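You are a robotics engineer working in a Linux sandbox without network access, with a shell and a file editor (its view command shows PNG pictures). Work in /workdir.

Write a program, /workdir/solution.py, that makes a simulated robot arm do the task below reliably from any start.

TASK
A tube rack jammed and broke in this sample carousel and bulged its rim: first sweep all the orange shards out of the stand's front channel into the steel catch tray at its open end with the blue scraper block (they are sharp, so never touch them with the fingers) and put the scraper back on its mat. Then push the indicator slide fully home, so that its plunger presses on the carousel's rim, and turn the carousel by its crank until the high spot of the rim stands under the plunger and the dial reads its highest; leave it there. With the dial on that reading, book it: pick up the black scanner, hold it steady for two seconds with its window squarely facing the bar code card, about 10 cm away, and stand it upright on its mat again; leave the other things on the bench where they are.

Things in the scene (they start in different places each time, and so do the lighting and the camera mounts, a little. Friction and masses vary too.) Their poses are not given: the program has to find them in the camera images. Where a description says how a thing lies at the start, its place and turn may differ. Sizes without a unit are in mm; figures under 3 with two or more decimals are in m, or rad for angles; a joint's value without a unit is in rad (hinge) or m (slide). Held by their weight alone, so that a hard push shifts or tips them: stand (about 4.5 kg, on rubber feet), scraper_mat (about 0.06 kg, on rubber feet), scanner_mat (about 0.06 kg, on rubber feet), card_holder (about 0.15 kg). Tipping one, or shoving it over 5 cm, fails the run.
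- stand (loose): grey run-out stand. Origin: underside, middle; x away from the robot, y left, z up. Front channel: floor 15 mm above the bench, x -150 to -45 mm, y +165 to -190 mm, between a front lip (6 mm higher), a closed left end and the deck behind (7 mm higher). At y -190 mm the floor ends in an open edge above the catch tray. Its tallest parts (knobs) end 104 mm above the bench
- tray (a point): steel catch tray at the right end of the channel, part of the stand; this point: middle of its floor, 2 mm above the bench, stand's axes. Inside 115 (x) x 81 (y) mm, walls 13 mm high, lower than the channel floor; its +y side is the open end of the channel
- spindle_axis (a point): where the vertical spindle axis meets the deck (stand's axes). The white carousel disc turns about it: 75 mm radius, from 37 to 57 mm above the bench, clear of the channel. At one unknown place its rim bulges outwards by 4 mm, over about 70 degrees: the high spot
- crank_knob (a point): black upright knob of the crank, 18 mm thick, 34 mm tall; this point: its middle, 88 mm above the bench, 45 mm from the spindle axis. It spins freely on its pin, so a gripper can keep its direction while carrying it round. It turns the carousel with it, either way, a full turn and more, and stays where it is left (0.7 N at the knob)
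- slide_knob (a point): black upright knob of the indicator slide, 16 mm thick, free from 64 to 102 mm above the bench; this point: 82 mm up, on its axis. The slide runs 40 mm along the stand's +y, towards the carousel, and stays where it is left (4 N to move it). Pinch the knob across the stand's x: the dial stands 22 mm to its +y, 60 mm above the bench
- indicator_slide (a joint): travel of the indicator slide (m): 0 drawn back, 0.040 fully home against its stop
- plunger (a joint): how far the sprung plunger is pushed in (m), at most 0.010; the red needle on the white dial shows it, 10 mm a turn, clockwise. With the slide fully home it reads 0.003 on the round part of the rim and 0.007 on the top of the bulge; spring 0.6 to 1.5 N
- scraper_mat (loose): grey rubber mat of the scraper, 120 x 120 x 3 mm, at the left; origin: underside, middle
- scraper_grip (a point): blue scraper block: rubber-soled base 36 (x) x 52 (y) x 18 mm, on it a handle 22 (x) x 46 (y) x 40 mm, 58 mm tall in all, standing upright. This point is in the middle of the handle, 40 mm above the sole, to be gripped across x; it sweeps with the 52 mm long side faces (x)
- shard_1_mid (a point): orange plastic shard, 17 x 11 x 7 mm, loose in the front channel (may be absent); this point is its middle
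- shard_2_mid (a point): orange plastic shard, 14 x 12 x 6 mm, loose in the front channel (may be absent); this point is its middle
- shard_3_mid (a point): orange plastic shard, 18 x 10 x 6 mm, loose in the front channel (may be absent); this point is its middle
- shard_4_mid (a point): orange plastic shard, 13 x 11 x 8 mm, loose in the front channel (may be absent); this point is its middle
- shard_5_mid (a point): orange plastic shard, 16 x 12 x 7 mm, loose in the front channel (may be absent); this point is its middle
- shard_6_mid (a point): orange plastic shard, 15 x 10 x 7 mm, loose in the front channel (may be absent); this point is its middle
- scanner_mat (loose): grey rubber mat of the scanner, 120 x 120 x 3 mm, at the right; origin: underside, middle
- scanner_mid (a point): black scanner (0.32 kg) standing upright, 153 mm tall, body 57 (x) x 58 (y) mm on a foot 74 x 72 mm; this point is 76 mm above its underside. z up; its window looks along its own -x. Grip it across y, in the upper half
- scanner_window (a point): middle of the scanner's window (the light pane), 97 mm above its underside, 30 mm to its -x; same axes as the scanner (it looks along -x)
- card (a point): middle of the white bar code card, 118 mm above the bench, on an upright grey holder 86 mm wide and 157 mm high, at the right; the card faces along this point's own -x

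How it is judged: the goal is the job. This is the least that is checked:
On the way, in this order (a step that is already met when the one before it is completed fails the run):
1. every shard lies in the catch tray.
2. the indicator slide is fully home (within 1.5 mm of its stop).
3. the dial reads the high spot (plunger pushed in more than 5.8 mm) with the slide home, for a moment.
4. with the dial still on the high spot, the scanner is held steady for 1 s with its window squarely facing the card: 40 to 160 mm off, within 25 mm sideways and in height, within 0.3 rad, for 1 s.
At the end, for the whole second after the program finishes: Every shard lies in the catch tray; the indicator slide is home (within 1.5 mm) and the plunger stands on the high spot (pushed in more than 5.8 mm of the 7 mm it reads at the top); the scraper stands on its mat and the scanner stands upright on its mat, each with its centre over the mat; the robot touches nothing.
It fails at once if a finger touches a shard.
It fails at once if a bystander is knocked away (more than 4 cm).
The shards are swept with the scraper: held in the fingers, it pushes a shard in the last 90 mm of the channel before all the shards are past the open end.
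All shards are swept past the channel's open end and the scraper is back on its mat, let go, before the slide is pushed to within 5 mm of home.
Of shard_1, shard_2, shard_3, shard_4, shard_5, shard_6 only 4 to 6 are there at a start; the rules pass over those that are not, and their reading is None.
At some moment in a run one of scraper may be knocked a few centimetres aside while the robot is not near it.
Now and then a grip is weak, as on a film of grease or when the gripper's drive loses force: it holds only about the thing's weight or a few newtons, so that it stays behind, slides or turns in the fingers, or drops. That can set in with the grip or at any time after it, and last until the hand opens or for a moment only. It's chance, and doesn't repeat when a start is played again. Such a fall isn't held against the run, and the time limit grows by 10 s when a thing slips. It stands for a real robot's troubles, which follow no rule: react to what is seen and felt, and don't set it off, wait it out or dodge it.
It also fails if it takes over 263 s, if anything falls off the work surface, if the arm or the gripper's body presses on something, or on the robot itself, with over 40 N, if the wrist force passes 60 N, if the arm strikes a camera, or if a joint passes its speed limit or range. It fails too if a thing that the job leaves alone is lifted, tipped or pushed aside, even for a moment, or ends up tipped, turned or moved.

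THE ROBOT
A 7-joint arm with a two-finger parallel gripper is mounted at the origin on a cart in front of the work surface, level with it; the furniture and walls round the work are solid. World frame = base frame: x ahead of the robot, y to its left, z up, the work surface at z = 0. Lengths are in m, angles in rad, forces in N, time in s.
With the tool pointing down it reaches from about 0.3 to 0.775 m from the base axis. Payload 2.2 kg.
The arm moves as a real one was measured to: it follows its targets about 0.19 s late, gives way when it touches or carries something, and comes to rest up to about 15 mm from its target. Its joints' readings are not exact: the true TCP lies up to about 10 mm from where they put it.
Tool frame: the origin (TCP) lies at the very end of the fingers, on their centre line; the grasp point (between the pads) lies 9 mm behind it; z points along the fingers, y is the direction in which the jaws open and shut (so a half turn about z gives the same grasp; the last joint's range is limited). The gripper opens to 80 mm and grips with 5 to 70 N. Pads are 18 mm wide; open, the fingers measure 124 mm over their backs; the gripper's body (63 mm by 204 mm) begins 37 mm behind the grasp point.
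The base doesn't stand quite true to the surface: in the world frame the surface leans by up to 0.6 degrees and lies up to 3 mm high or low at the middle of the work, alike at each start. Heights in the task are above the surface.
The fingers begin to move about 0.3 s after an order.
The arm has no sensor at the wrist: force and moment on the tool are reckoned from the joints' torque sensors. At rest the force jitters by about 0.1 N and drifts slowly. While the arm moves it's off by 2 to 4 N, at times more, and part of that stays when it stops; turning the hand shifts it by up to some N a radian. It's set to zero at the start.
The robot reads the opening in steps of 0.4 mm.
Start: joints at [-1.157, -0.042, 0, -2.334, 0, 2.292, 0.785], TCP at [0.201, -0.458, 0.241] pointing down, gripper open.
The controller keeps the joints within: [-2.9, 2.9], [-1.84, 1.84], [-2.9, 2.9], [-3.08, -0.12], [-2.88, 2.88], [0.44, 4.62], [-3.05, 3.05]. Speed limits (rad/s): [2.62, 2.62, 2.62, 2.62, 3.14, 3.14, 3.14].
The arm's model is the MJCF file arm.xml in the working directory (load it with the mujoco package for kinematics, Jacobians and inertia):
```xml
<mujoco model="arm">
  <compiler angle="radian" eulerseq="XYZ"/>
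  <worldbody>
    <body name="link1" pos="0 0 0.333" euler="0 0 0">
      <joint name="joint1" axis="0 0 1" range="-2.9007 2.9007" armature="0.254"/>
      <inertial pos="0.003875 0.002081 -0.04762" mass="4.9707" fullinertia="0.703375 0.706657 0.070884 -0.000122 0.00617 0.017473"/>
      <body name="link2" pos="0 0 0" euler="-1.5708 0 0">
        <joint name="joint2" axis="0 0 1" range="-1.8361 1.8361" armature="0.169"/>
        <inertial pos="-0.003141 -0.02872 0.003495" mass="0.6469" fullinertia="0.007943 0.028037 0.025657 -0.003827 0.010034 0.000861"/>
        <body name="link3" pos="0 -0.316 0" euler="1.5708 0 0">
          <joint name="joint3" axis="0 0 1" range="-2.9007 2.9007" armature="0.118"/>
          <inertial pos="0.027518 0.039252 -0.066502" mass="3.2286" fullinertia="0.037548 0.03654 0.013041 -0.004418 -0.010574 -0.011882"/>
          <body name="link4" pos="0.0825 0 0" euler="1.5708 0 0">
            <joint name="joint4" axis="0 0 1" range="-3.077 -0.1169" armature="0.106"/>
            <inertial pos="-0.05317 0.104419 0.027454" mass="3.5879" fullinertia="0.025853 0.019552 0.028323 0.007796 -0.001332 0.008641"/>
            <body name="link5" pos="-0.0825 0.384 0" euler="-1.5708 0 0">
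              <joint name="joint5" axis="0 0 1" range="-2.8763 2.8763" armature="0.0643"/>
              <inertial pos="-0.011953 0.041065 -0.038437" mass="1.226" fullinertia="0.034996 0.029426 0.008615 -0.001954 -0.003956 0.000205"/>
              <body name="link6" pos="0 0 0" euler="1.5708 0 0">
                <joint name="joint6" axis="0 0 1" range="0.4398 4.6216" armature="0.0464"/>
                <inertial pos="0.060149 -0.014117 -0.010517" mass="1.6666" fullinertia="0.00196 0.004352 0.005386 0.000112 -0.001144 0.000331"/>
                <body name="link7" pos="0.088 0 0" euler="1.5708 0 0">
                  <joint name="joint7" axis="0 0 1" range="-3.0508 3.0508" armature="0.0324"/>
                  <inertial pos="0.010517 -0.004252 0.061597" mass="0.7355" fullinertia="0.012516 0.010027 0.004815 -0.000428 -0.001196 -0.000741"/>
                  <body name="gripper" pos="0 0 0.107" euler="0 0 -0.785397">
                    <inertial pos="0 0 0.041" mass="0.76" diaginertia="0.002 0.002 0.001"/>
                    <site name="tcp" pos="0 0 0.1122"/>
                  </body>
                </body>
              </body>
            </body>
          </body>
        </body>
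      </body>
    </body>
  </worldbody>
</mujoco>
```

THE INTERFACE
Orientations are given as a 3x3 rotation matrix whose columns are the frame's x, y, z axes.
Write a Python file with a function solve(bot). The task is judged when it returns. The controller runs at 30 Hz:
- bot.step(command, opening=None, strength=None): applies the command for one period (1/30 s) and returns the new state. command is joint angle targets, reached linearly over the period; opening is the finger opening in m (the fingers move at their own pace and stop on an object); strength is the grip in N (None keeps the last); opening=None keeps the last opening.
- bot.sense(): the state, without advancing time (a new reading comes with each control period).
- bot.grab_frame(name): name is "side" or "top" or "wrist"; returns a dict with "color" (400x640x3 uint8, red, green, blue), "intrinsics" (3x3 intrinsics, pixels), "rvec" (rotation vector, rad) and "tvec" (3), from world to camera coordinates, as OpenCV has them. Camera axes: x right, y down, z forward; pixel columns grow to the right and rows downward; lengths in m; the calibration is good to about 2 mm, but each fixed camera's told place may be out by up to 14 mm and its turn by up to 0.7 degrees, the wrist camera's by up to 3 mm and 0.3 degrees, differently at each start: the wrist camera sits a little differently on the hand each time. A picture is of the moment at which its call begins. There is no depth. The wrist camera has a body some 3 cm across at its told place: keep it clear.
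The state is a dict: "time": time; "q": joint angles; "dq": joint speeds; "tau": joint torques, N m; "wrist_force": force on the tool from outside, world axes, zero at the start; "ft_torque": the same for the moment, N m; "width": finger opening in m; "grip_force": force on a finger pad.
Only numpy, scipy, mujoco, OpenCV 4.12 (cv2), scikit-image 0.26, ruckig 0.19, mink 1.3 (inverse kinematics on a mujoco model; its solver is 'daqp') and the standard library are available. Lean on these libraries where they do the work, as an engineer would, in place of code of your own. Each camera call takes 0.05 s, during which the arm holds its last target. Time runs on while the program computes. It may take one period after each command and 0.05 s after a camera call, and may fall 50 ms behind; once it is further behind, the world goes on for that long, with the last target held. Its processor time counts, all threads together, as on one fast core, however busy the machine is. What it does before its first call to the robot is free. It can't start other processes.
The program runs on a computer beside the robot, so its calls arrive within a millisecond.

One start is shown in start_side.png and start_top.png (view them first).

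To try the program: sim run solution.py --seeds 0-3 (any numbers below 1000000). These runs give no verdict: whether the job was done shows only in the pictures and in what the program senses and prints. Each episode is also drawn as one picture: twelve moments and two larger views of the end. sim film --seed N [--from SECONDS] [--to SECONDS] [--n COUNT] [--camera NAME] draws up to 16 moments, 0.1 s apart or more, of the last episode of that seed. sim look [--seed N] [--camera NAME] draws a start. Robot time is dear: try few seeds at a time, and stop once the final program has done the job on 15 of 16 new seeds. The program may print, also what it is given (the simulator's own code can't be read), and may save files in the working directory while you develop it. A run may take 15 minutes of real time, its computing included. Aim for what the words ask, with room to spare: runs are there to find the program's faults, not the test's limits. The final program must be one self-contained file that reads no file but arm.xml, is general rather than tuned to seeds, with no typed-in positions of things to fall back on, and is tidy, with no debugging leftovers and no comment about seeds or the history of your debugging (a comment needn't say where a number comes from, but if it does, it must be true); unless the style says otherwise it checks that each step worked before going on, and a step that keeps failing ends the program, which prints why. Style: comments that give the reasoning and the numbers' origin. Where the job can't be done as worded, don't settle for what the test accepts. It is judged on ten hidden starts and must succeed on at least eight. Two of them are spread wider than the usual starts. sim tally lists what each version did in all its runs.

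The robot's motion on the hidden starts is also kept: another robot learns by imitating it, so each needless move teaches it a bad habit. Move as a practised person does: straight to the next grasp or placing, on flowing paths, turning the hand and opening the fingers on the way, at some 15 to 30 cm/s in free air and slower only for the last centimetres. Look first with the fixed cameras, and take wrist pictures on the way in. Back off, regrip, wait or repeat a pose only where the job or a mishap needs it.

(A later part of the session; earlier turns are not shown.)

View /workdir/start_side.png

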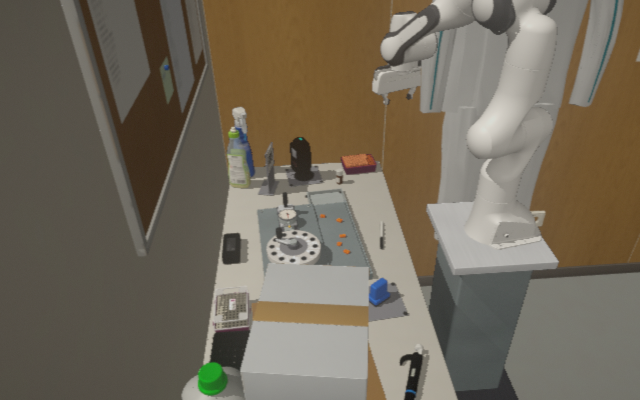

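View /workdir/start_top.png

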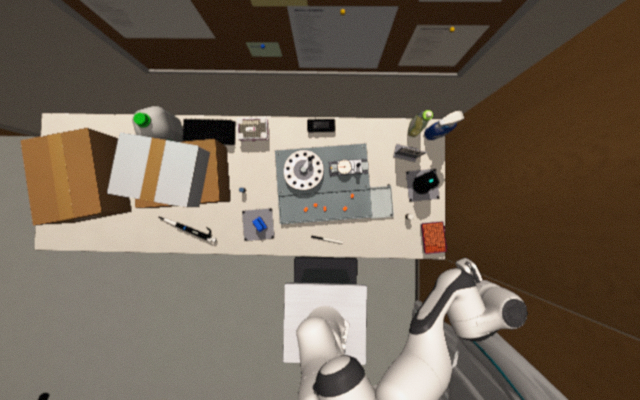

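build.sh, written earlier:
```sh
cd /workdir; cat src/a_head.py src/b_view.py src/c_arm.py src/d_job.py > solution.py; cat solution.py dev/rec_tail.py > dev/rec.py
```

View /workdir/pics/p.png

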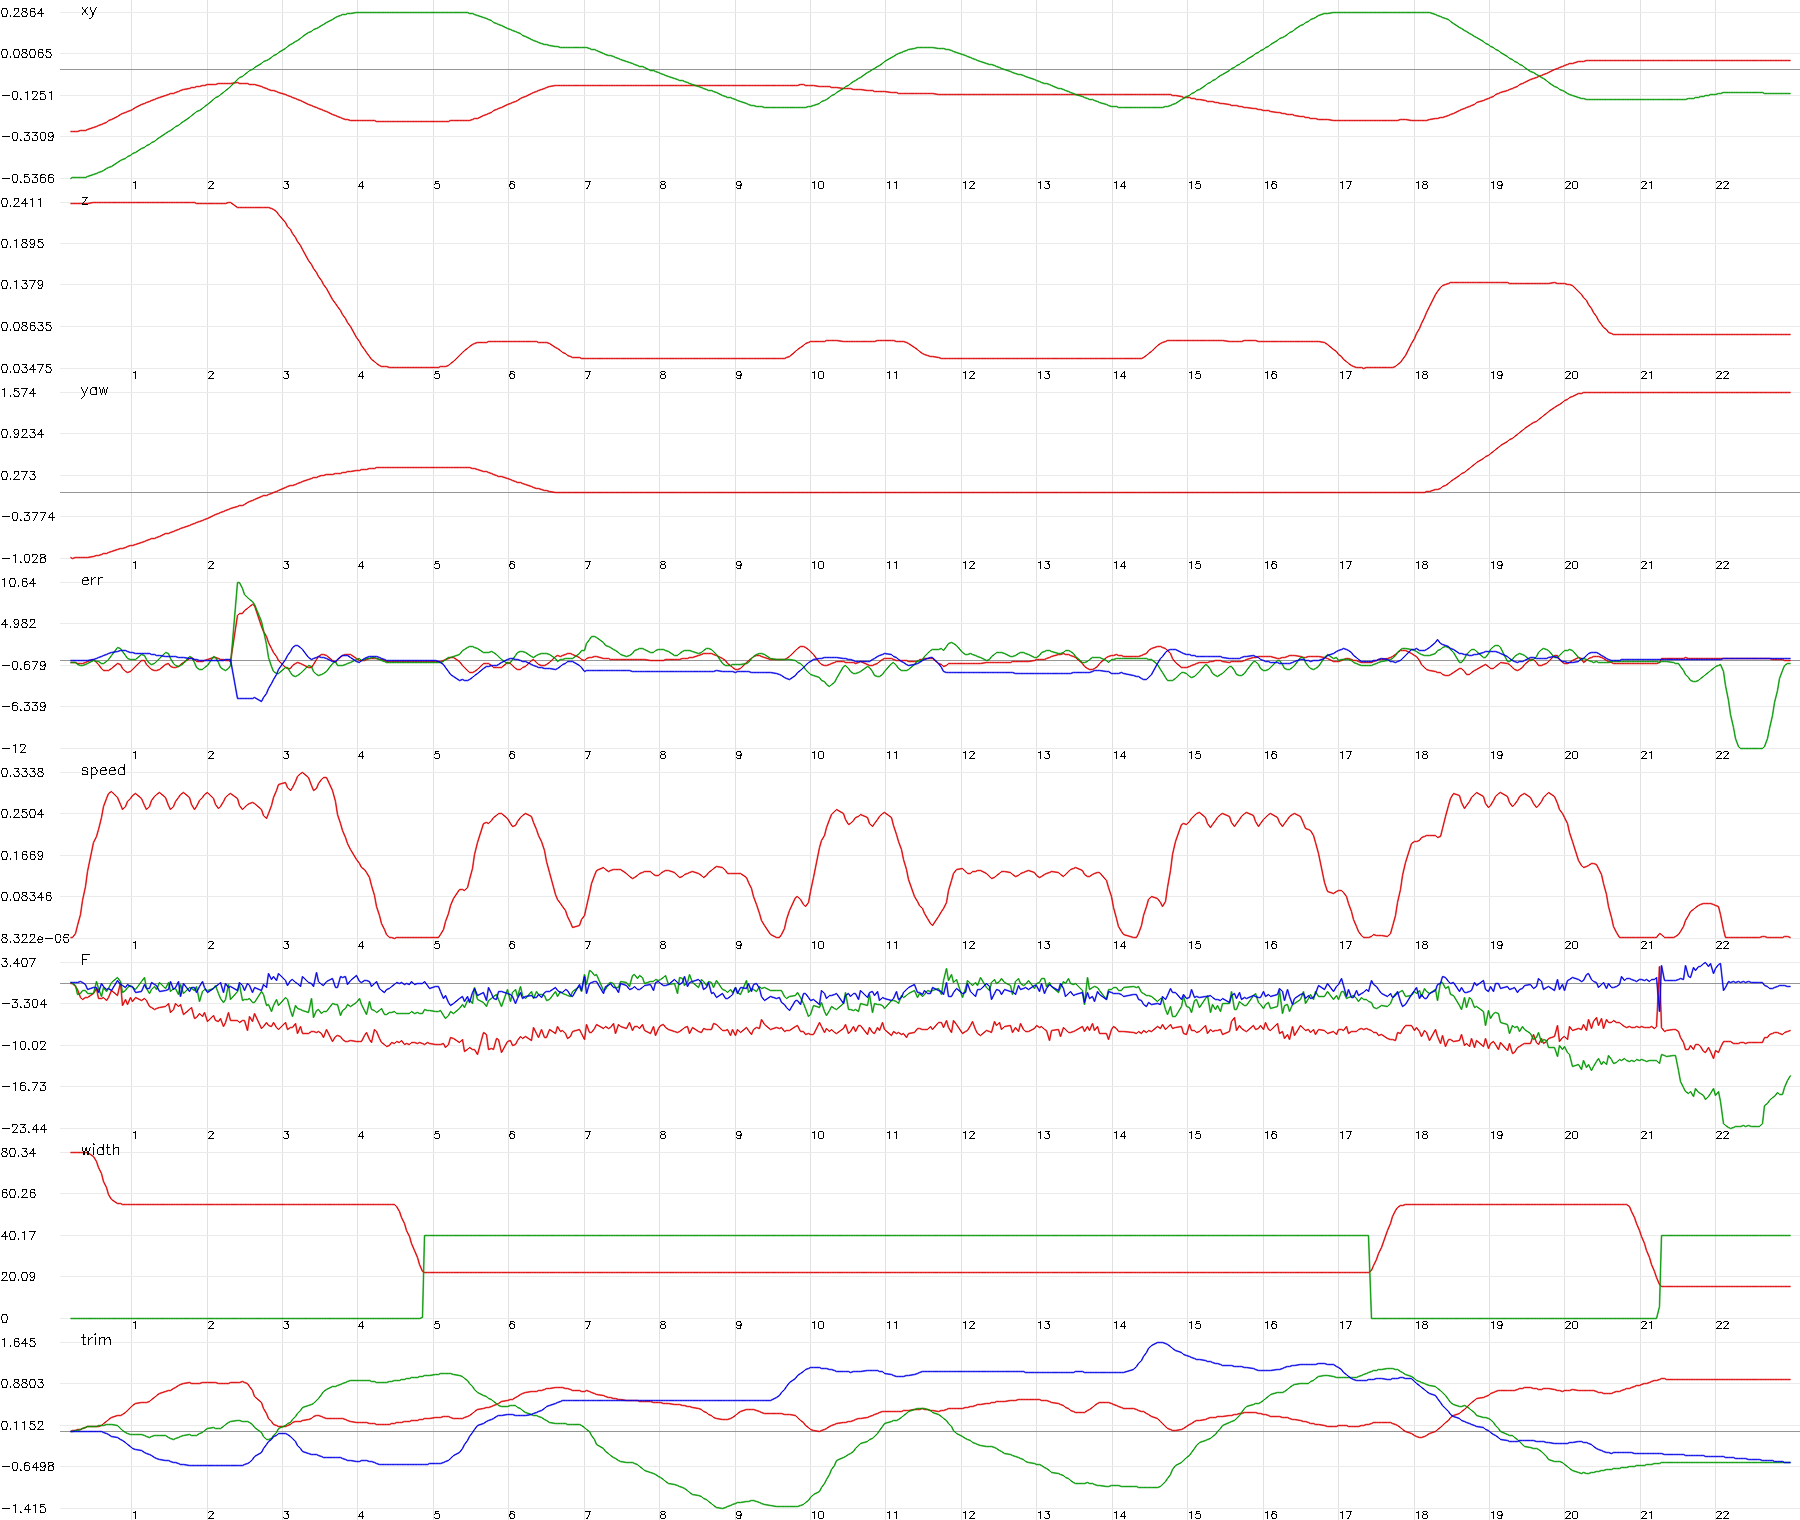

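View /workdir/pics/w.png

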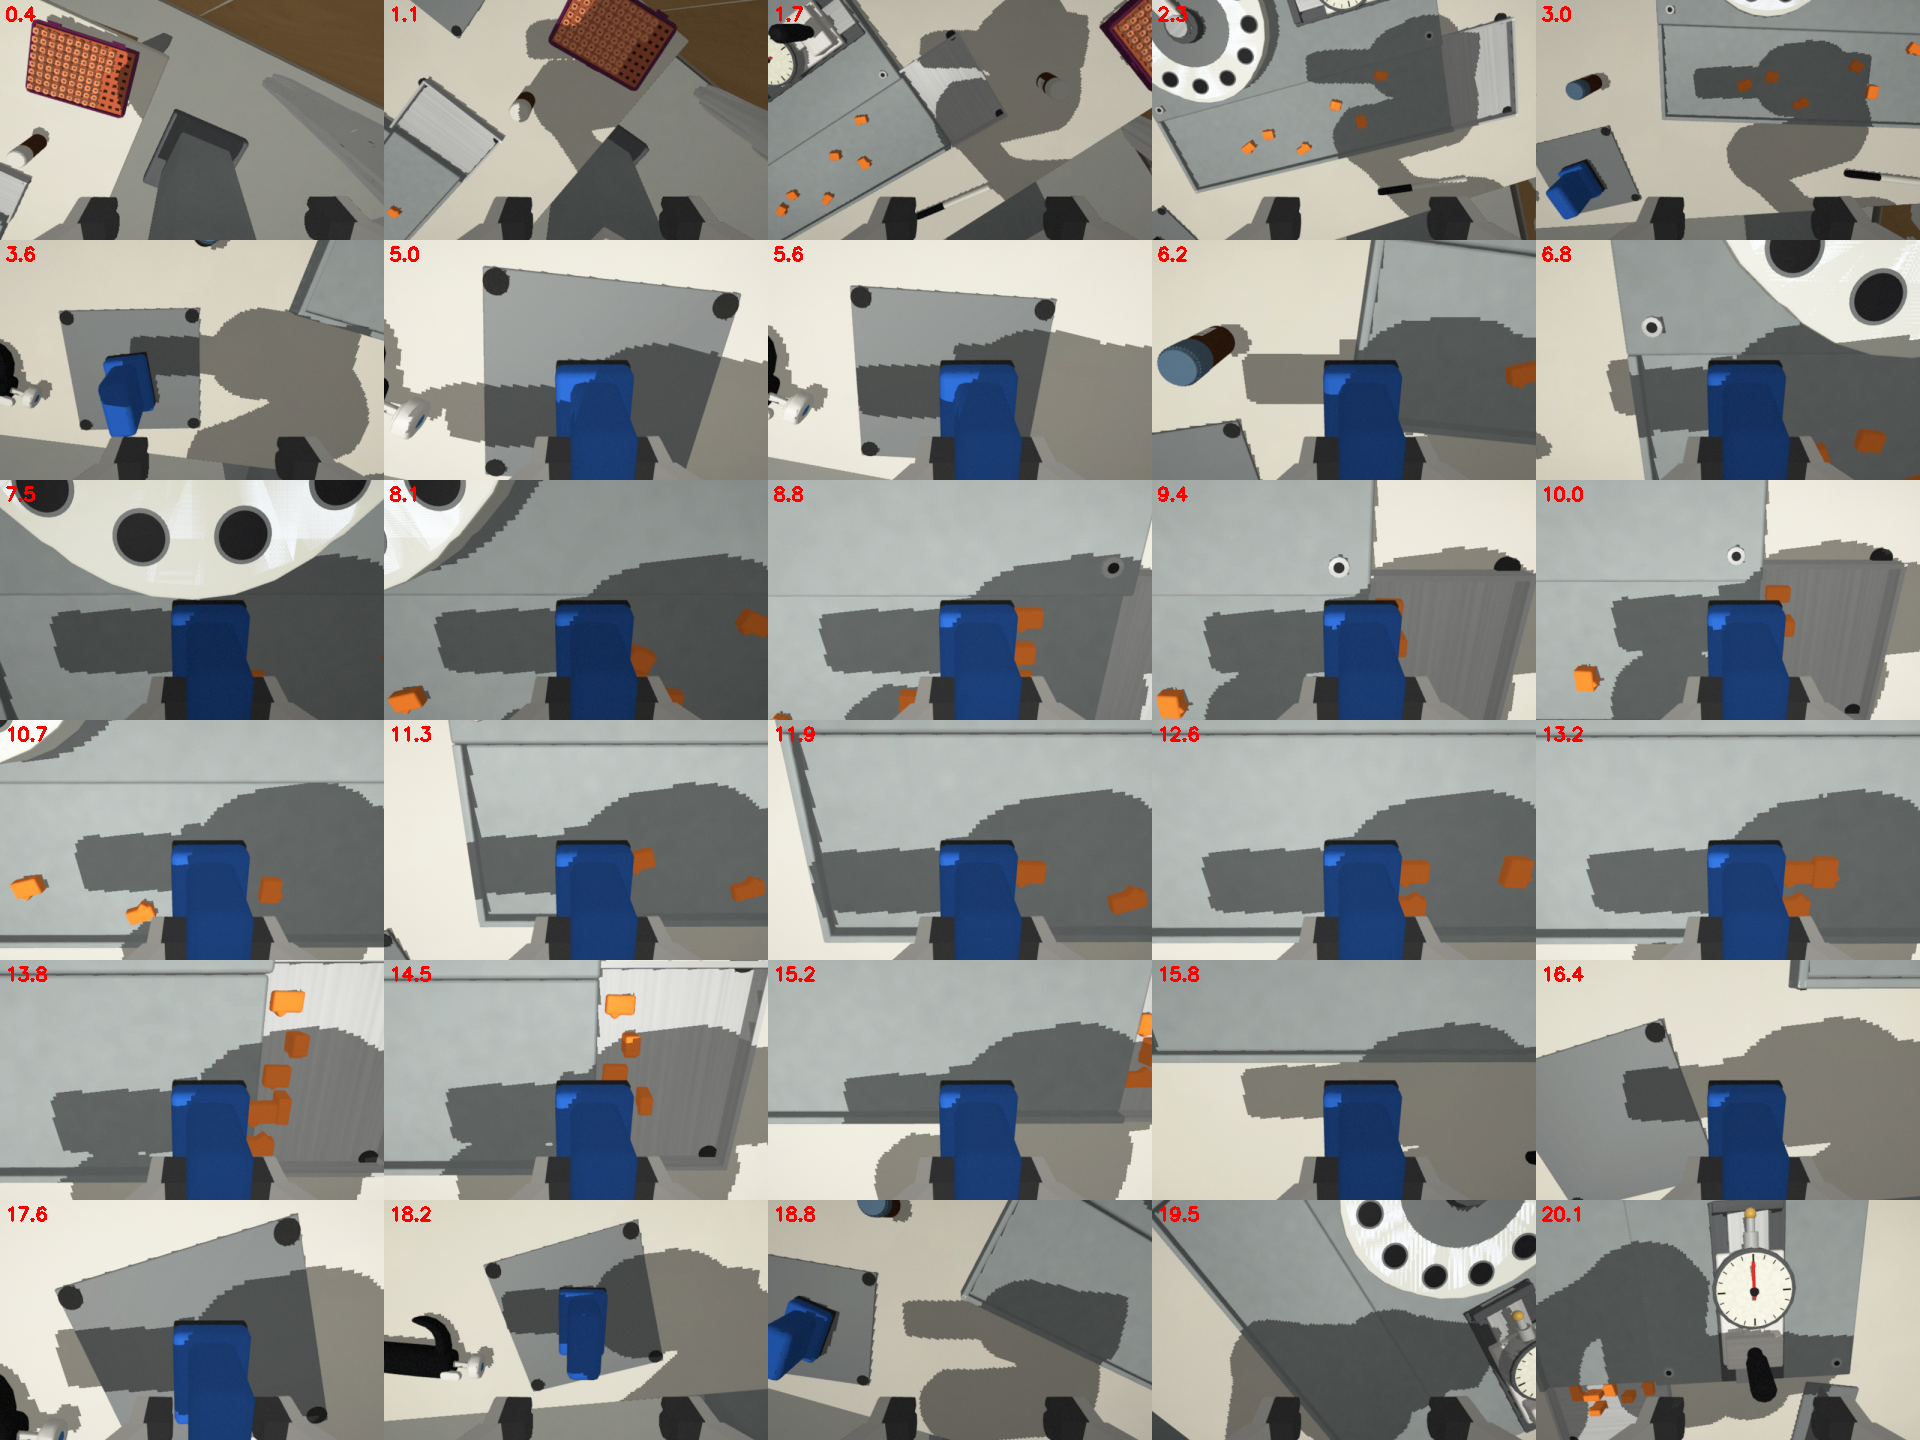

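```bash
cd /workdir; cat > dev/load.py <<'E'
from util import *
exec(open('solution.py').read())
def load(h):
    R=pickle.load(open(f'data/run_{h}.pkl','rb'));T=np.array([l['time'] for l in R['log']]);V=[]
    for n,s,f in R['pics']:
        if n!='wrist': continue
        c=Calibration(np.zeros(3),0);c.state=R['log'][min(np.searchsorted(T,s['time']+.01),len(T)-1)]['cal'];v=c.observe(f,s['q'],False);v.t=s['time'];v.hand=c.hand(s['q']);v.width=s['width'];V.append(v)
    return R,V
E
cat > dev/x.py <<'E'
from load import *
R,V=load('739b94');I=[]
for v in V:
    if v.t>19.5: print(round(v.t,2),v.hand,v.width,read_dial(v));I.append(v.color)
save('a',grid(I[2:8],3))
E
python dev/x.py;python dev/show.py 739b94 19 27
```

View /workdir/pics/a.png

```text
19.78 [-0.0133 -0.0609  0.1404  1.2641] 0.05499 (np.float64(0.0007142463880863842), np.float64(-1.953393366085375e-05))
20.1 [ 0.0325 -0.1276  0.1368  1.5072] 0.05499 (np.float64(0.00048424546674648294), np.float64(-1.8420715220913432e-05))
22.47 [ 0.0452 -0.1151  0.0762  1.568 ] 0.01521 (np.float64(0.03263605744696485), np.float64(0.002783687864661551))
23.25 [ 0.0452 -0.1156  0.0762  1.5733] 0.02769 (np.float64(0.032185632083428964), np.float64(0.002755497959193036))
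23.57 [ 0.0467 -0.113   0.0883  1.5723] 0.05421 (np.float64(0.03217013774025815), np.float64(0.002758109482183219))
23.88 [ 0.0457 -0.0969  0.1338  1.5711] 0.05499 (np.float64(0.03192989409147565), np.float64(0.0027620366334488227))
24.2 [ 0.0449 -0.1114  0.1236  1.5709] 0.05499 (np.float64(0.03207826743158258), np.float64(0.002755754348142888))
25.87 [ 0.0453 -0.1155  0.0764  1.5678] 0.01521 (np.float64(0.03265848400212924), np.float64(0.0027774698527148127))
26.68 [ 0.0452 -0.1158  0.0764  1.5734] 0.02769 (np.float64(0.03215849003318805), np.float64(0.002759676291321053))
27.0 [ 0.0453 -0.1158  0.0872  1.5734] 0.05421 (np.float64(0.03207910947060476), np.float64(0.0027576675924173666))
27.32 [ 0.0452 -0.1157  0.1333  1.5735] 0.05499 (np.float64(0.03194544894184752), np.float64(0.002760206382330629))
27.63 [ 0.0449 -0.1157  0.1233  1.5734] 0.05499 (np.float64(0.03197351903949157), np.float64(0.0027593493617595866))
29.3 [ 0.0453 -0.1152  0.076   1.565 ] 0.01521 (np.float64(0.0326529629271152), np.float64(0.00277528570797498))
30.12 [ 0.0452 -0.1153  0.076   1.572 ] 0.02769 (np.float64(0.03218661373484913), np.float64(0.0027577202623417937))
30.43 [ 0.0459 -0.1153  0.0881  1.572 ] 0.05421 (np.float64(0.03207925417798263), np.float64(0.0027571596942382332))
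30.75 [ 0.0454 -0.1152  0.134   1.5721] 0.05499 (np.float64(0.03199577418509604), np.float64(0.0027555563792725853))
31.07 [ 0.045  -0.1152  0.1235  1.5721] 0.05499 (np.float64(0.031954330750228827), np.float64(0.002758069291873688))
32.73 [ 0.0452 -0.1147  0.0761  1.5648] 0.01521 (np.float64(0.03266380386575814), np.float64(0.0027750536177068292))
```

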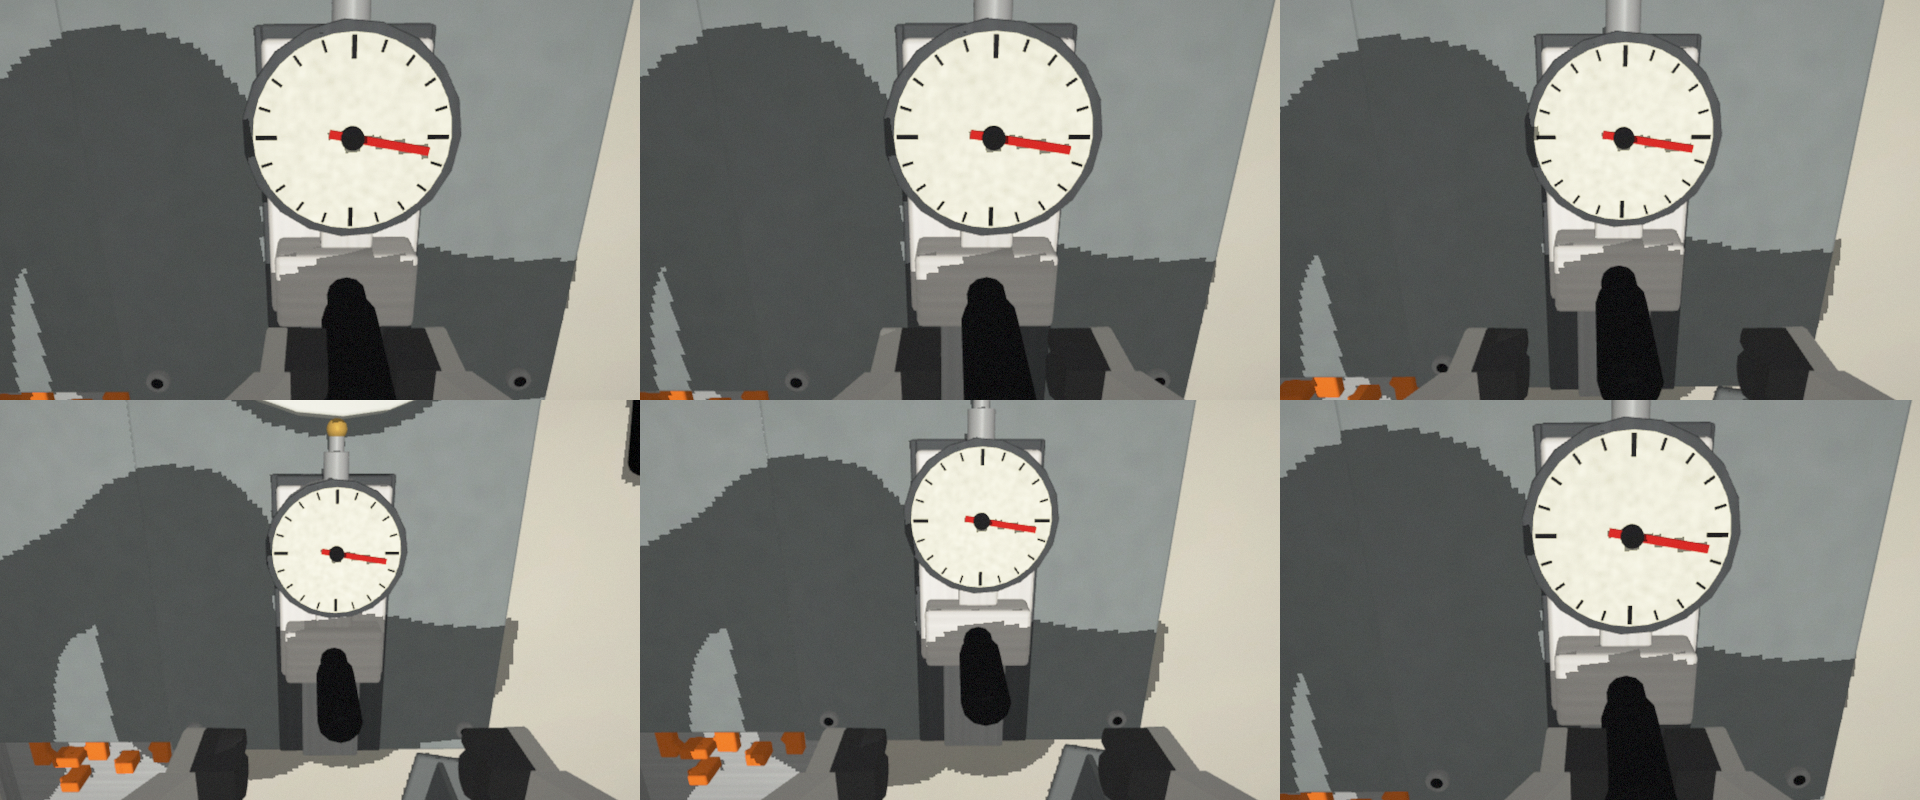

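```bash
cd /workdir; python - <<'E'
def sub(p,*pairs):
    s=open(p).read()
    for a,b in pairs:
        assert a in s,a
        s=s.replace(a,b)
    open(p,'w').write(s)
sub('src/a_head.py',("-0.0967","-0.1047"),("-0.1475","-0.1555"),("-0.127, 0.000","-0.135, 0.000"))
s=open('src/b_view.py').read();a=s.index('def find_crank');b=s.index('# ---------------------------------------------------------------- loose')
s=s[:a]+'''def find_knob(view, values, places):
    """Of the values that a knob's joint may have, the one at whose place a black knob is seen."""
    body = at_height(np.tile(0.006 * heading(np.arange(8) * np.pi / 4), (3, 1)),
                     np.repeat([0.078, 0.087, 0.096], 8))
    light = 255 - view.sample(255 - view.grey, at_height(places, 0)[:, None] + body).mean(axis=1)
    darkest, usual = np.argmin(light), np.percentile(light, 75)
    if light[darkest] > 0.55 * usual:
        return None
    # The darkest stretch has a flat bottom; take its middle.
    bottom = ((np.linalg.norm(places - places[darkest], axis=1) < 0.011)
              & (light < light[darkest] + 0.1 * (usual - light[darkest])))
    return values[darkest] + wrap(values[bottom] - values[darkest]).mean()


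def find_crank(view):
    angles = np.radians(np.arange(360))
    return find_knob(view, angles, SPINDLE + CRANK_RADIUS * heading(angles))


def find_slide(view):
    travels = np.arange(-0.010, SLIDE_TRAVEL + 0.010, 0.001)
    return find_knob(view, travels, SLIDE_KNOB + np.outer(travels, [0, 1]))


'''+s[b:];open('src/b_view.py','w').write(s)
sub('src/d_job.py',
('''        self.crank = find_crank(top)
        for name in ("scraper", "scanner", "crank"):''','''        self.crank, self.slide = find_crank(top), find_slide(top)
        for name in ("scraper", "scanner", "crank", "slide"):'''),
("        print('  shift %.2f %.2f'%(self.arm.state['time'],self.shift))\n",""),
("CHANNEL_X[1] - 0.025 - (arm","CHANNEL_X[1] - (arm"),
("self.play(arm.end - self.FINGER_DELAY + 0.1)","self.play(arm.end - self.FINGER_DELAY - 0.1)"),
('''            if arm.clock > moving_from and widths[-1] < start - 0.002 and np.ptp(widths) < 0.0005:
''','''            at_rest = widths[-1] < start - 0.002 and np.ptp(widths) < 0.0005
            if at_rest or arm.state["grip_force"] > 0.8 * strength:
'''),
("start, moving_from = arm.state[\"width\"], arm.clock + self.FINGER_DELAY","start = arm.state[\"width\"]"),
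("self.play(arm.end - self.FINGER_DELAY + 0.15)","self.play(arm.end - self.FINGER_DELAY + 0.08)"),
("        self.play(look=look)\n        self.note_shards(self.top","        self.play(arm.end - 0.15, look)\n        self.note_shards(self.top"),
('''        arm, travel = self.arm, 0.0
        yaw = slide_grip_yaw(SLIDE_KNOB, self.card)''','''        arm = self.arm
        yaw = slide_grip_yaw(SLIDE_KNOB + [0, self.slide], self.card)'''),
("            nonlocal travel\n",""),("travel = dial[0]","self.slide = dial[0]"),("SLIDE_KNOB + [0, travel]","SLIDE_KNOB + [0, self.slide]"),
("aiming 5 mm past","aiming 7 mm past"),("SLIDE_TRAVEL + 0.005, speed=0.06","SLIDE_TRAVEL + 0.007, speed=0.07"),("self.play(arm.end + 0.1)","self.play()"),
("DIAL_ROUND - 0.0005","DIAL_ROUND - 0.0007"),("DIAL_HIGH - 0.0003","DIAL_HIGH - 0.0006"),
)
E
sh dev/build.sh; python - <<'E'
import sys;sys.path.insert(0,'dev')
from load import *
for i in range(12):
    s,fr=pickle.load(open(f'data/s{i}.pkl','rb'));v=View.as_told(fr['top']);v=v.seen_from(find_stand(v)[0]);print(find_slide(v),np.degrees(find_crank(v)))
E
time sim run dev/rec.py --seeds 1
```

```text
0.00499999999999997 22.0
0.012 345.0
-0.004999999999999976 2.000000000000002
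0.0009999999999999905 335.5
0.011999999999999981 7.500000000000001
0.007999999999999985 323.50000000000006
None 8.0
0.007999999999999985 325.5
0.004500000000000007 29.000000000000004
0.011500000000000003 16.5
0.010999999999999984 3.000000000000005
-0.0015000000000000083 330.0
seed 1: ran (26.97 s, 0.1 s of it while the program computed)
  peaks (forces smoothed over 0.04 s; joint_speed as a share of its limit): {'wrist_N': 8.68, 'joint_speed': 0.48}
  printed:
    slide home: the dial reads 2.78 mm (np.float64(0.04066485995560083), np.float64(0.0027765197073754467))
    bulge None crank 344.5 phase -12.480554202955943
    not yet on the high spot (np.float64(0.04050690236358792), np.float64(0.002764493450405111))
    stopped: the wrist camera does not show the crank and the rim's high spot
    t 25.5667
    rec 91b39d cal [ 0.      0.0066  0.0106  0.0002  0.015  -0.0021  0.0008  0.001   0.0018  0.0008  0.0019  0.0016  0.0003  0.569   0.0187  0.0026  0.0031  0.0035  0.1083 -0.2176] 109
seed 1 drawn, picture: /workdir/pics/film_15_1.png
1 run

real	2m57.161s
user	0m0.069s
sys	0m0.021s
```

```bash
cd /workdir; cat > dev/x.py <<'E'
from load import *
R,V=load('91b39d');I=[];rows=[]
for v in V:
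    if v.t>16.5:
        r=trace_rim(v);a=np.zeros(180);a[np.round(np.degrees(r[:,0])/2).astype(int)]=r[:,1]*1000-74.4
        if len(r)>30: print(round(v.t,2),v.hand,len(r),find_crank(v));I.append(v.color);rows.append((str(v.t),a))
save('a',grid(I[:8]+I[-1:],3));plot(np.arange(180)*2.,rows[:8]+rows[-1:],H=130)
E
python dev/x.py
```

View /workdir/pics/a.png

View /workdir/pics/p.png

```text
18.88 [-0.0407  0.0349  0.14    0.9885] 69 3.735004599267865
19.2 [-0.002  -0.045   0.14    1.2527] 67 None
22.88 [ 0.0609 -0.0541  0.1606  1.5709] 67 4.092797095926703
23.2 [0.0812 0.0248 0.1446 1.5704] 113 6.012659273120465
23.58 [0.0879 0.047  0.0889 1.571 ] 32 6.003932626860494
23.9 [0.0889 0.047  0.0936 1.5709] 33 5.995205980600522
24.22 [0.0868 0.0427 0.1546 1.5472] 112 6.003932626860494
24.53 [ 0.0622 -0.0178  0.1939  1.3095] 90 6.003932626860494
25.52 [0.0442 0.0339 0.2201 1.5679] 127 6.03883921190038
```

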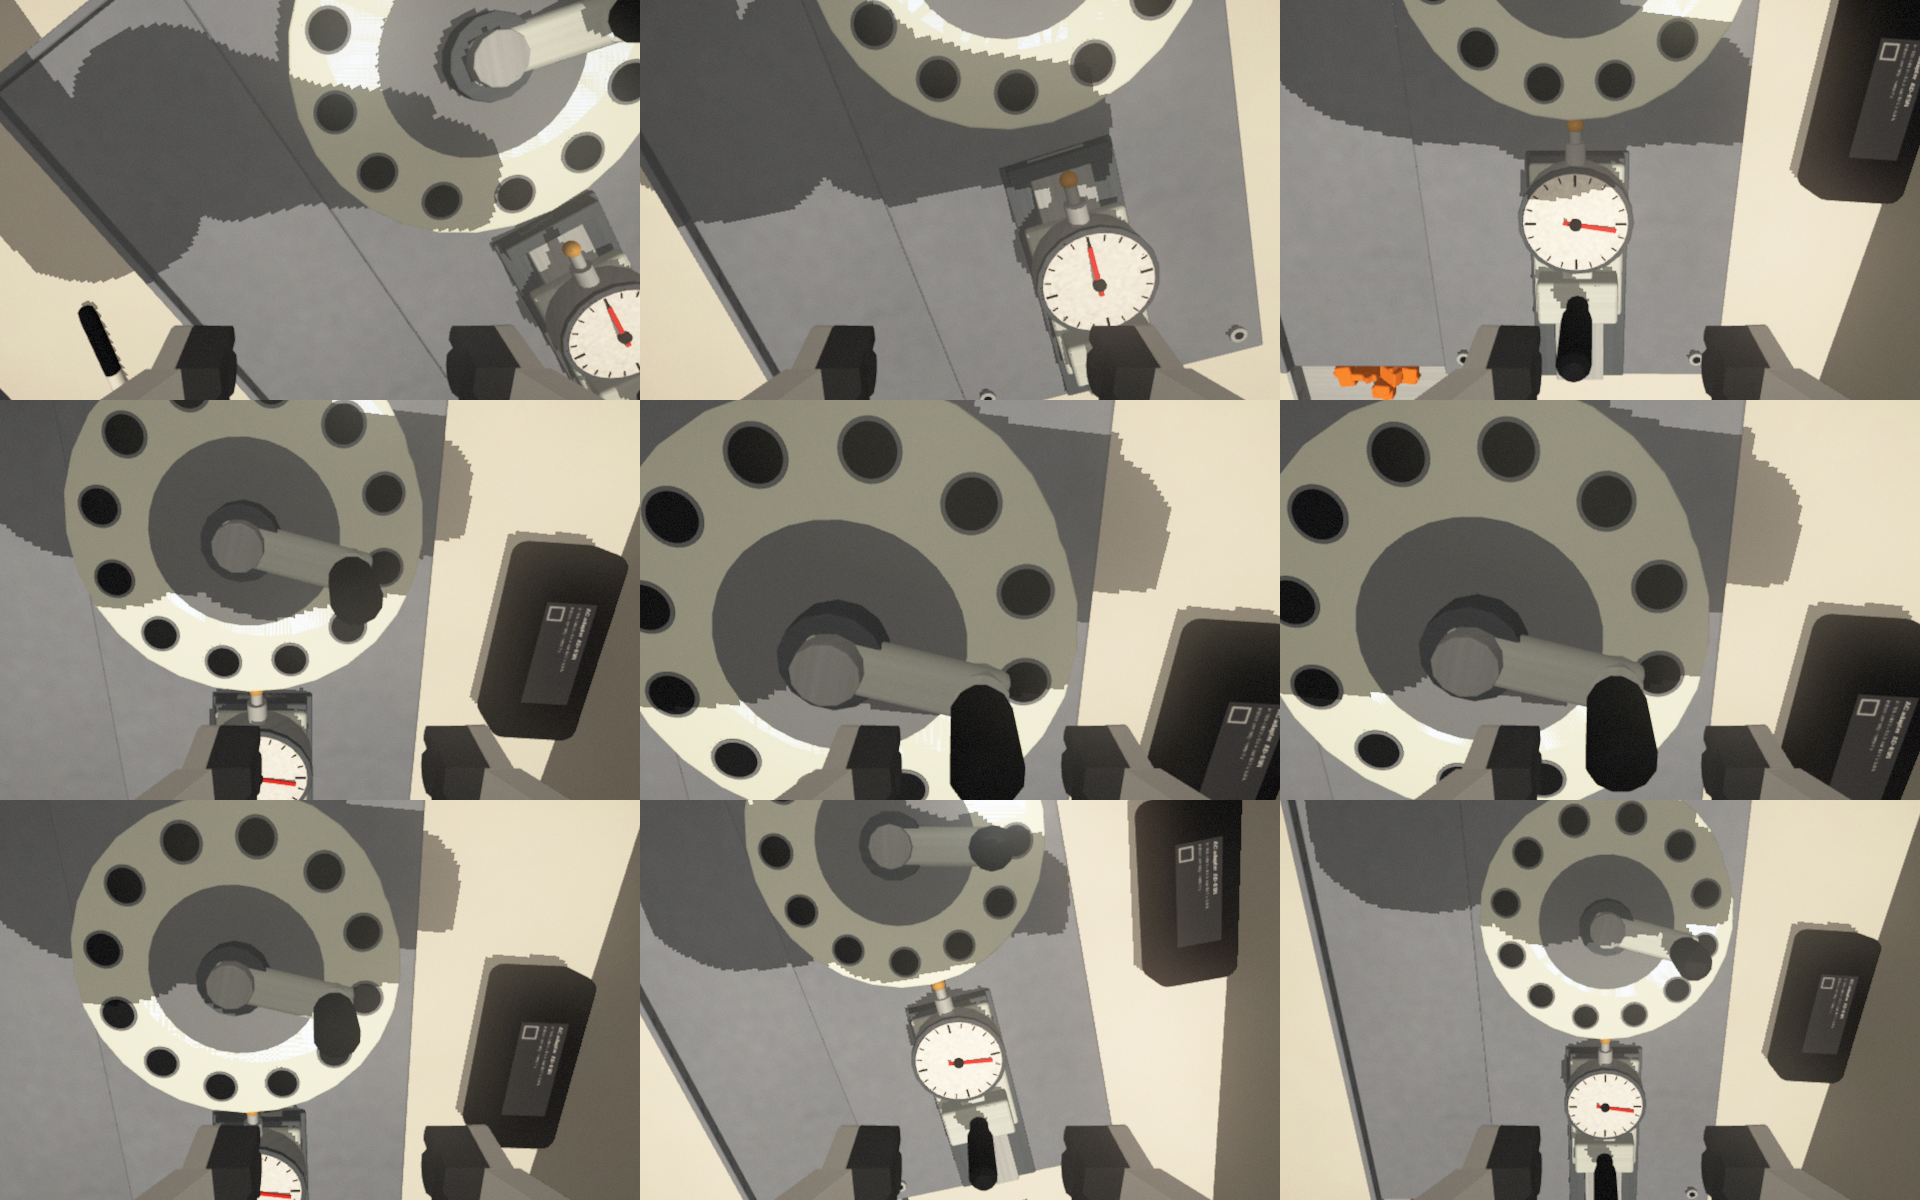

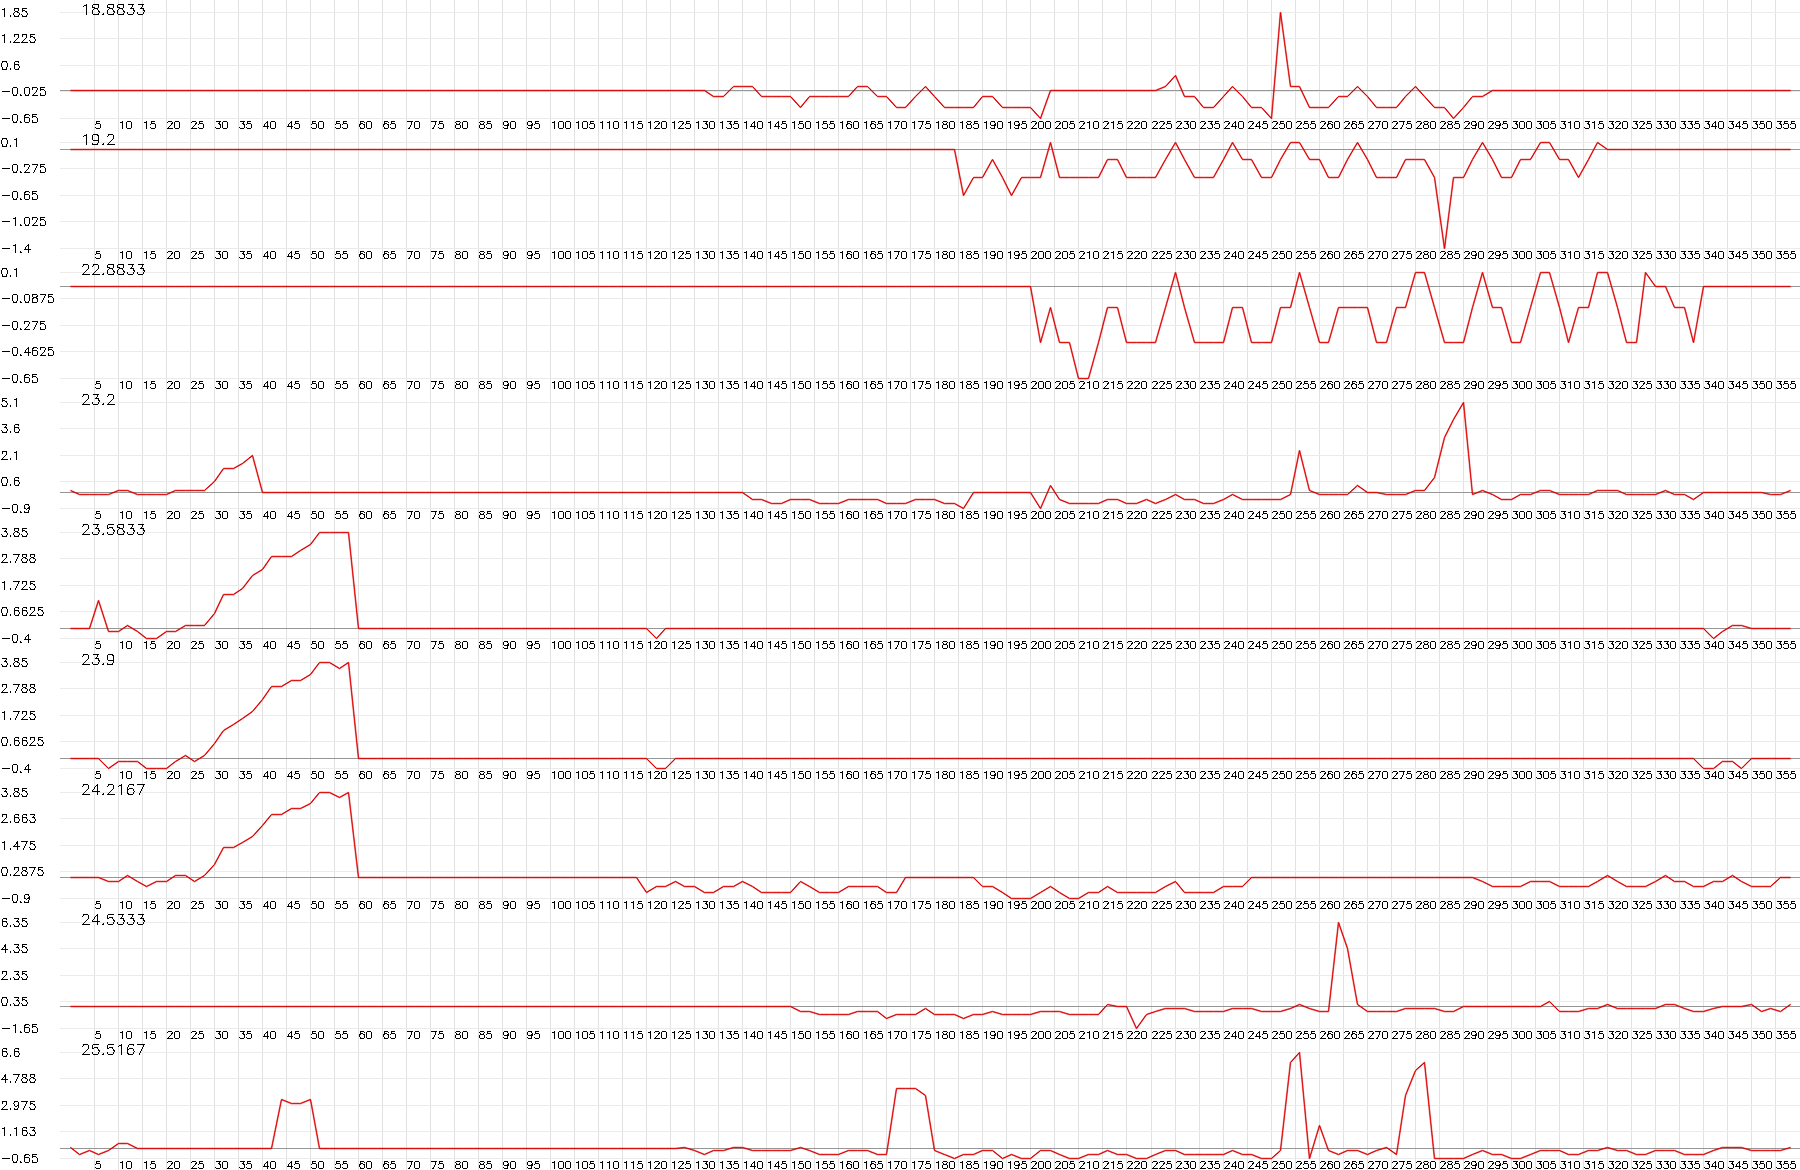

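```bash
cd /workdir; cat > dev/ed.py <<'E'
def sub(p,*pairs):
    p='/workdir/src/'+p;s=open(p).read()
    for a,b in pairs:
        assert a in s,a
        s=s.replace(a,b)
    open(p,'w').write(s)
def between(p,a,b,new):
    p='/workdir/src/'+p;s=open(p).read();i=s.index(a);j=s.index(b,i) if b else len(s)
    open(p,'w').write(s[:i]+new+s[j:])
E
PYTHONPATH=dev python - <<'E'
from ed import *
between('b_view.py','def find_knob','# ---------------------------------------------------------------- loose','''def find_crank(view):
    """The crank's angle: where on its circle a black upright cylinder is seen; None if nowhere."""
    angles = np.radians(np.arange(360))
    body = at_height(np.tile(0.007 * heading(np.arange(8) * np.pi / 4), (3, 1)),
                     np.repeat([0.080, 0.090, 0.100], 8))
    points = at_height(SPINDLE + CRANK_RADIUS * heading(angles), 0)[:, None] + body
    light = 255 - view.sample(255 - view.grey, points).mean(axis=1)     # unseen counts as white
    darkest, usual = np.argmin(light), np.percentile(light, 75)
    if light[darkest] > 0.7 * usual:
        return None
    # The darkest stretch has a flat bottom; take its middle.
    near = wrap(angles - angles[darkest])
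    bottom = (np.abs(near) < 0.25) & (light < light[darkest] + 0.1 * (usual - light[darkest]))
    return angles[darkest] + near[bottom].mean()


''')
between('b_view.py','def find_bulge','def find_scanner','''def find_bulge(traces):
    """Angle of the high spot in the traces of the rim; None unless they fix it to within 6 degrees."""
    rim = np.vstack(traces)
    angles = np.unique(rim[:, 0])
    # The median over the views drops shadows' edges. The plain rim traces 0.7 mm small (measured).
    rise = np.array([np.median(rim[rim[:, 0] == a, 1]) for a in angles]) - (DISC_RADIUS - 0.0007)
    candidates = np.radians(np.arange(360))
    share = wrap(angles - candidates[:, None]) / BULGE_HALF_ARC
    misfit = np.abs(rise - BULGE * (1 - share ** 2).clip(0))    # a parabola fits the measured bulge
    cost = np.sum((misfit.clip(0, 0.0012) / 0.0004) ** 2, axis=1)       # traced to about 0.4 mm
    best = np.argmin(cost)
    rivals = wrap(candidates[cost < cost[best] + 12] - candidates[best])
    on_bulge = np.sum((misfit[best] < 0.0008) & (rise > 0.0012))
    return candidates[best] if on_bulge >= 4 and np.abs(rivals).max() < np.radians(6) else None


''')
sub('b_view.py',("np.arange(0.0715, 0.082, 0.00025)","np.arange(0.0715, 0.081, 0.00025)"))
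sub('d_job.py',('''        self.crank, self.slide = find_crank(top), find_slide(top)
        for name in ("scraper", "scanner", "crank", "slide"):''','''        self.crank, self.slide = find_crank(top), 0.0      # the wrist camera tells the slide's travel
        for name in ("scraper", "scanner", "crank"):'''),
('''            self.note_shards(view, True)
            found = find_scraper(view, self.scraper, 0.10, True) if self.calibration.marks_used else None
''','''            if not self.calibration.marks_used:
                return None
            self.note_shards(view, True)
            self.rim.append(trace_rim(view))
            found = find_scraper(view, self.scraper, 0.10, True)
'''),
("SPINDLE - [0, 0.025], 0.220","SPINDLE, 0.220"),("find_bulge(self.rim[0])","find_bulge(self.rim)"),("find_bulge(np.vstack(self.rim))","find_bulge(self.rim)"),
('''        if found is not None:
            self.crank = found
        return found is not None
''','''        if found is None or abs(wrap(found - self.crank)) > 0.3:
            return False
        self.crank = found
        return True
'''),
('''        if reached and bulge is not None and self.close(30, 0.018):
''','''        turned = reached and bulge is not None and self.close(30, 0.018)
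        if turned:
'''),('''                arm.brake()
        self.let_go(KNOB_OPENING)
''','''                arm.brake()
                turned = False
        self.let_go(KNOB_OPENING)
        return turned
'''))
between('d_job.py','''        for _ in range(TRIES):
            self.turn_crank()''','''            self.survey_carousel()''','''        dial = None

        def look(view):
            nonlocal dial
            dial = read_dial(view)
            return dial is not None

        for _ in range(TRIES):
            if self.turn_crank():
                arrival = self.hop(self.scanner_grasp(), OVER_SCANNER, KNOB_TOP + 0.008, OVER_SCANNER - 0.025)
                if self.play(arrival - 0.6, look) and dial[1] > DIAL_HIGH - 0.0006:
                    print(f"high spot: the dial reads {dial[1] * 1000:.2f} mm", dial)
                    return arrival
            print("not yet on the high spot", dial)
''')
E
sh dev/build.sh; cat > dev/x.py <<'E'
from load import *
for h in ('91b39d','739b94'):
  R,V=load(h)
  T=[trace_rim(v) for v in V if (2.2<v.t<4 or 17.5<v.t<23.7)];print(np.degrees(np.unique(np.vstack(T)[:,0])).round(),np.degrees(find_bulge(T)))
E
python dev/x.py;  time sim run dev/rec.py --seeds 1-2
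```

```text
[  0.   2.   4.   6.   8.  10.  12.  14.  16.  18.  20.  22.  24.  26.  28.  30.  32.  34.  36.  38.  40.  42.  44.  46.  48.  50.  52.  54.  56.  58.  60.  62.  64.  66.  68.  70.  72.  74.  76.
  78.  80.  82.  84.  86.  88.  90.  92.  94.  96.  98. 100. 102. 104. 106. 108. 110. 112. 114. 116. 118. 120. 122. 124. 126. 128. 130. 132. 134. 136. 138. 140. 142. 144. 146. 148. 150. 152. 154.
 156. 158. 160. 162. 164. 166. 168. 170. 172. 174. 176. 178. 180. 182. 184. 186. 188. 190. 192. 194. 196. 198. 200. 202. 204. 206. 208. 210. 212. 214. 216. 218. 220. 222. 224. 226. 228. 230. 232.
 234. 236. 238. 240. 242. 244. 246. 248. 250. 252. 254. 256. 258. 260. 262. 264. 266. 268. 270. 272. 274. 276. 278. 280. 282. 284. 286. 288. 290. 292. 294. 296. 298. 300. 302. 304. 306. 308. 310.
 312. 314. 316. 318. 320. 322. 324. 326. 328. 330. 332. 334. 336. 338. 342. 344. 346. 348. 354. 356. 358.] 61.0
[104. 106. 108. 110. 112. 114. 116. 118. 120. 122. 124. 126. 128. 130. 132. 134. 136. 138. 140. 142. 144. 146. 148. 150. 152. 154. 156. 158. 160. 162. 164. 166. 168. 170. 172. 174. 176. 178. 180.
 182. 184. 186. 188. 190. 192. 194. 196. 198. 200. 202. 204. 206. 208. 210. 212. 214. 216. 218. 220. 222. 224. 226. 228. 230. 232. 234. 236. 238. 240. 242. 244. 246. 248. 250. 252. 254. 256. 258.
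 260. 262. 264. 266. 268. 270. 272. 274. 276. 278. 280. 282. 284. 286. 288. 290. 292. 294. 296. 298. 300. 302.] 181.0
seed 1: stopped at 35.02 s: the program stopped with an error, or used up its computing time (35.02 s, 0.1 s of it while the program computed)
  peaks (forces smoothed over 0.04 s; joint_speed as a share of its limit): {'wrist_N': 17.41, 'joint_speed': 0.48}
  printed:
    Traceback (most recent call last):
      File "/workdir/dev/rec.py", line 1323, in solve
        pickle.dump(dict(log=log, pics=pics, last=last, job={k: v for k, v in j.__dict__.items() if isinstance(v, (np.ndarray, list, float))}), open(f'/workdir/data/run_{h}.pkl', 'wb'))
        ~~~~~~~~~~~^^^^^^^^^^^^^^^^^^^^^^^^^^^^^^^^^^^^^^^^^^^^^^^^^^^^^^^^^^^^^^^^^^^^^^^^^^^^^^^^^^^^^^^^^^^^^^^^^^^^^^^^^^^^^^^^^^^^^^^^^^^^^^^^^^^^^^^^^^^^^^^^^^^^^^^^^^^^^^^^^^^^^^
    OSError: [Errno 27] File too large
    slide home: the dial reads 2.78 mm (np.float64(0.04058547483951934), np.float64(0.0027762951771447366))
    bulge 61.0 crank 345.5 phase -12.514660171259676
    high spot: the dial reads 6.65 mm (np.float64(0.04049140304981706), np.float64(0.00664539694845765))
      scanner [-0.0753 -0.3639  0.1397] [ 0.0016 -0.3422  0.2748]
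    reading [-0.0624 -0.2853 -0.158 ] [ 0. -0.] 0.023 [ 0.066  -0.3058 -0.158 ]
    job done
    t 34.9167
    rec 91b39d cal [ 0.      0.0042  0.0066 -0.0008  0.0129 -0.0026  0.0027  0.001   0.0022  0.001   0.0021  0.0006  0.0002  0.5691  0.0156  0.0032  0.002   0.0041  0.1038 -0.2184] 68
seed 2: stopped at 33.38 s: the program stopped with an error, or used up its computing time (33.38 s, 0.08 s of it while the program computed)
  peaks (forces smoothed over 0.04 s; joint_speed as a share of its limit): {'wrist_N': 8.77, 'joint_speed': 0.52}
  printed:
    Traceback (most recent call last):
      File "/workdir/dev/rec.py", line 1323, in solve
        pickle.dump(dict(log=log, pics=pics, last=last, job={k: v for k, v in j.__dict__.items() if isinstance(v, (np.ndarray, list, float))}), open(f'/workdir/data/run_{h}.pkl', 'wb'))
        ~~~~~~~~~~~^^^^^^^^^^^^^^^^^^^^^^^^^^^^^^^^^^^^^^^^^^^^^^^^^^^^^^^^^^^^^^^^^^^^^^^^^^^^^^^^^^^^^^^^^^^^^^^^^^^^^^^^^^^^^^^^^^^^^^^^^^^^^^^^^^^^^^^^^^^^^^^^^^^^^^^^^^^^^^^^^^^^^^
    OSError: [Errno 27] File too large
    slide home: the dial reads 2.78 mm (np.float64(0.04132085444797115), np.float64(0.0027771917521888477))
    bulge 134.0 crank 8.0 phase -0.2797830510404988
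    high spot: the dial reads 6.70 mm (np.float64(0.03766477897302768), np.float64(0.0066959838736511245))
      scanner [ 0.084  -0.3219  0.1524] [ 0.1434 -0.2142  0.2866]
      scanner [ 0.0842 -0.3195  0.2193] [ 0.1598 -0.2972  0.2738]
    reading [ 0.0968 -0.177  -0.0578] [ 0. -0.] 0.037000000000000005 [ 0.1836 -0.1744 -0.1909]
    job done
    t 33.2833
    rec 495bea cal [ 0.      0.0056  0.006   0.0036  0.0088 -0.0074  0.0027  0.0017 -0.0002  0.001   0.0042 -0.0027 -0.0002  0.5381 -0.0244  0.0026  0.0007  0.0034 -0.1043 -0.0049] 66
seed 1 drawn, picture: /workdir/pics/film_17_1.png
seed 2 drawn, picture: /workdir/pics/film_17_2.png
2 run

real	4m18.524s
user	0m0.078s
sys	0m0.013s
```

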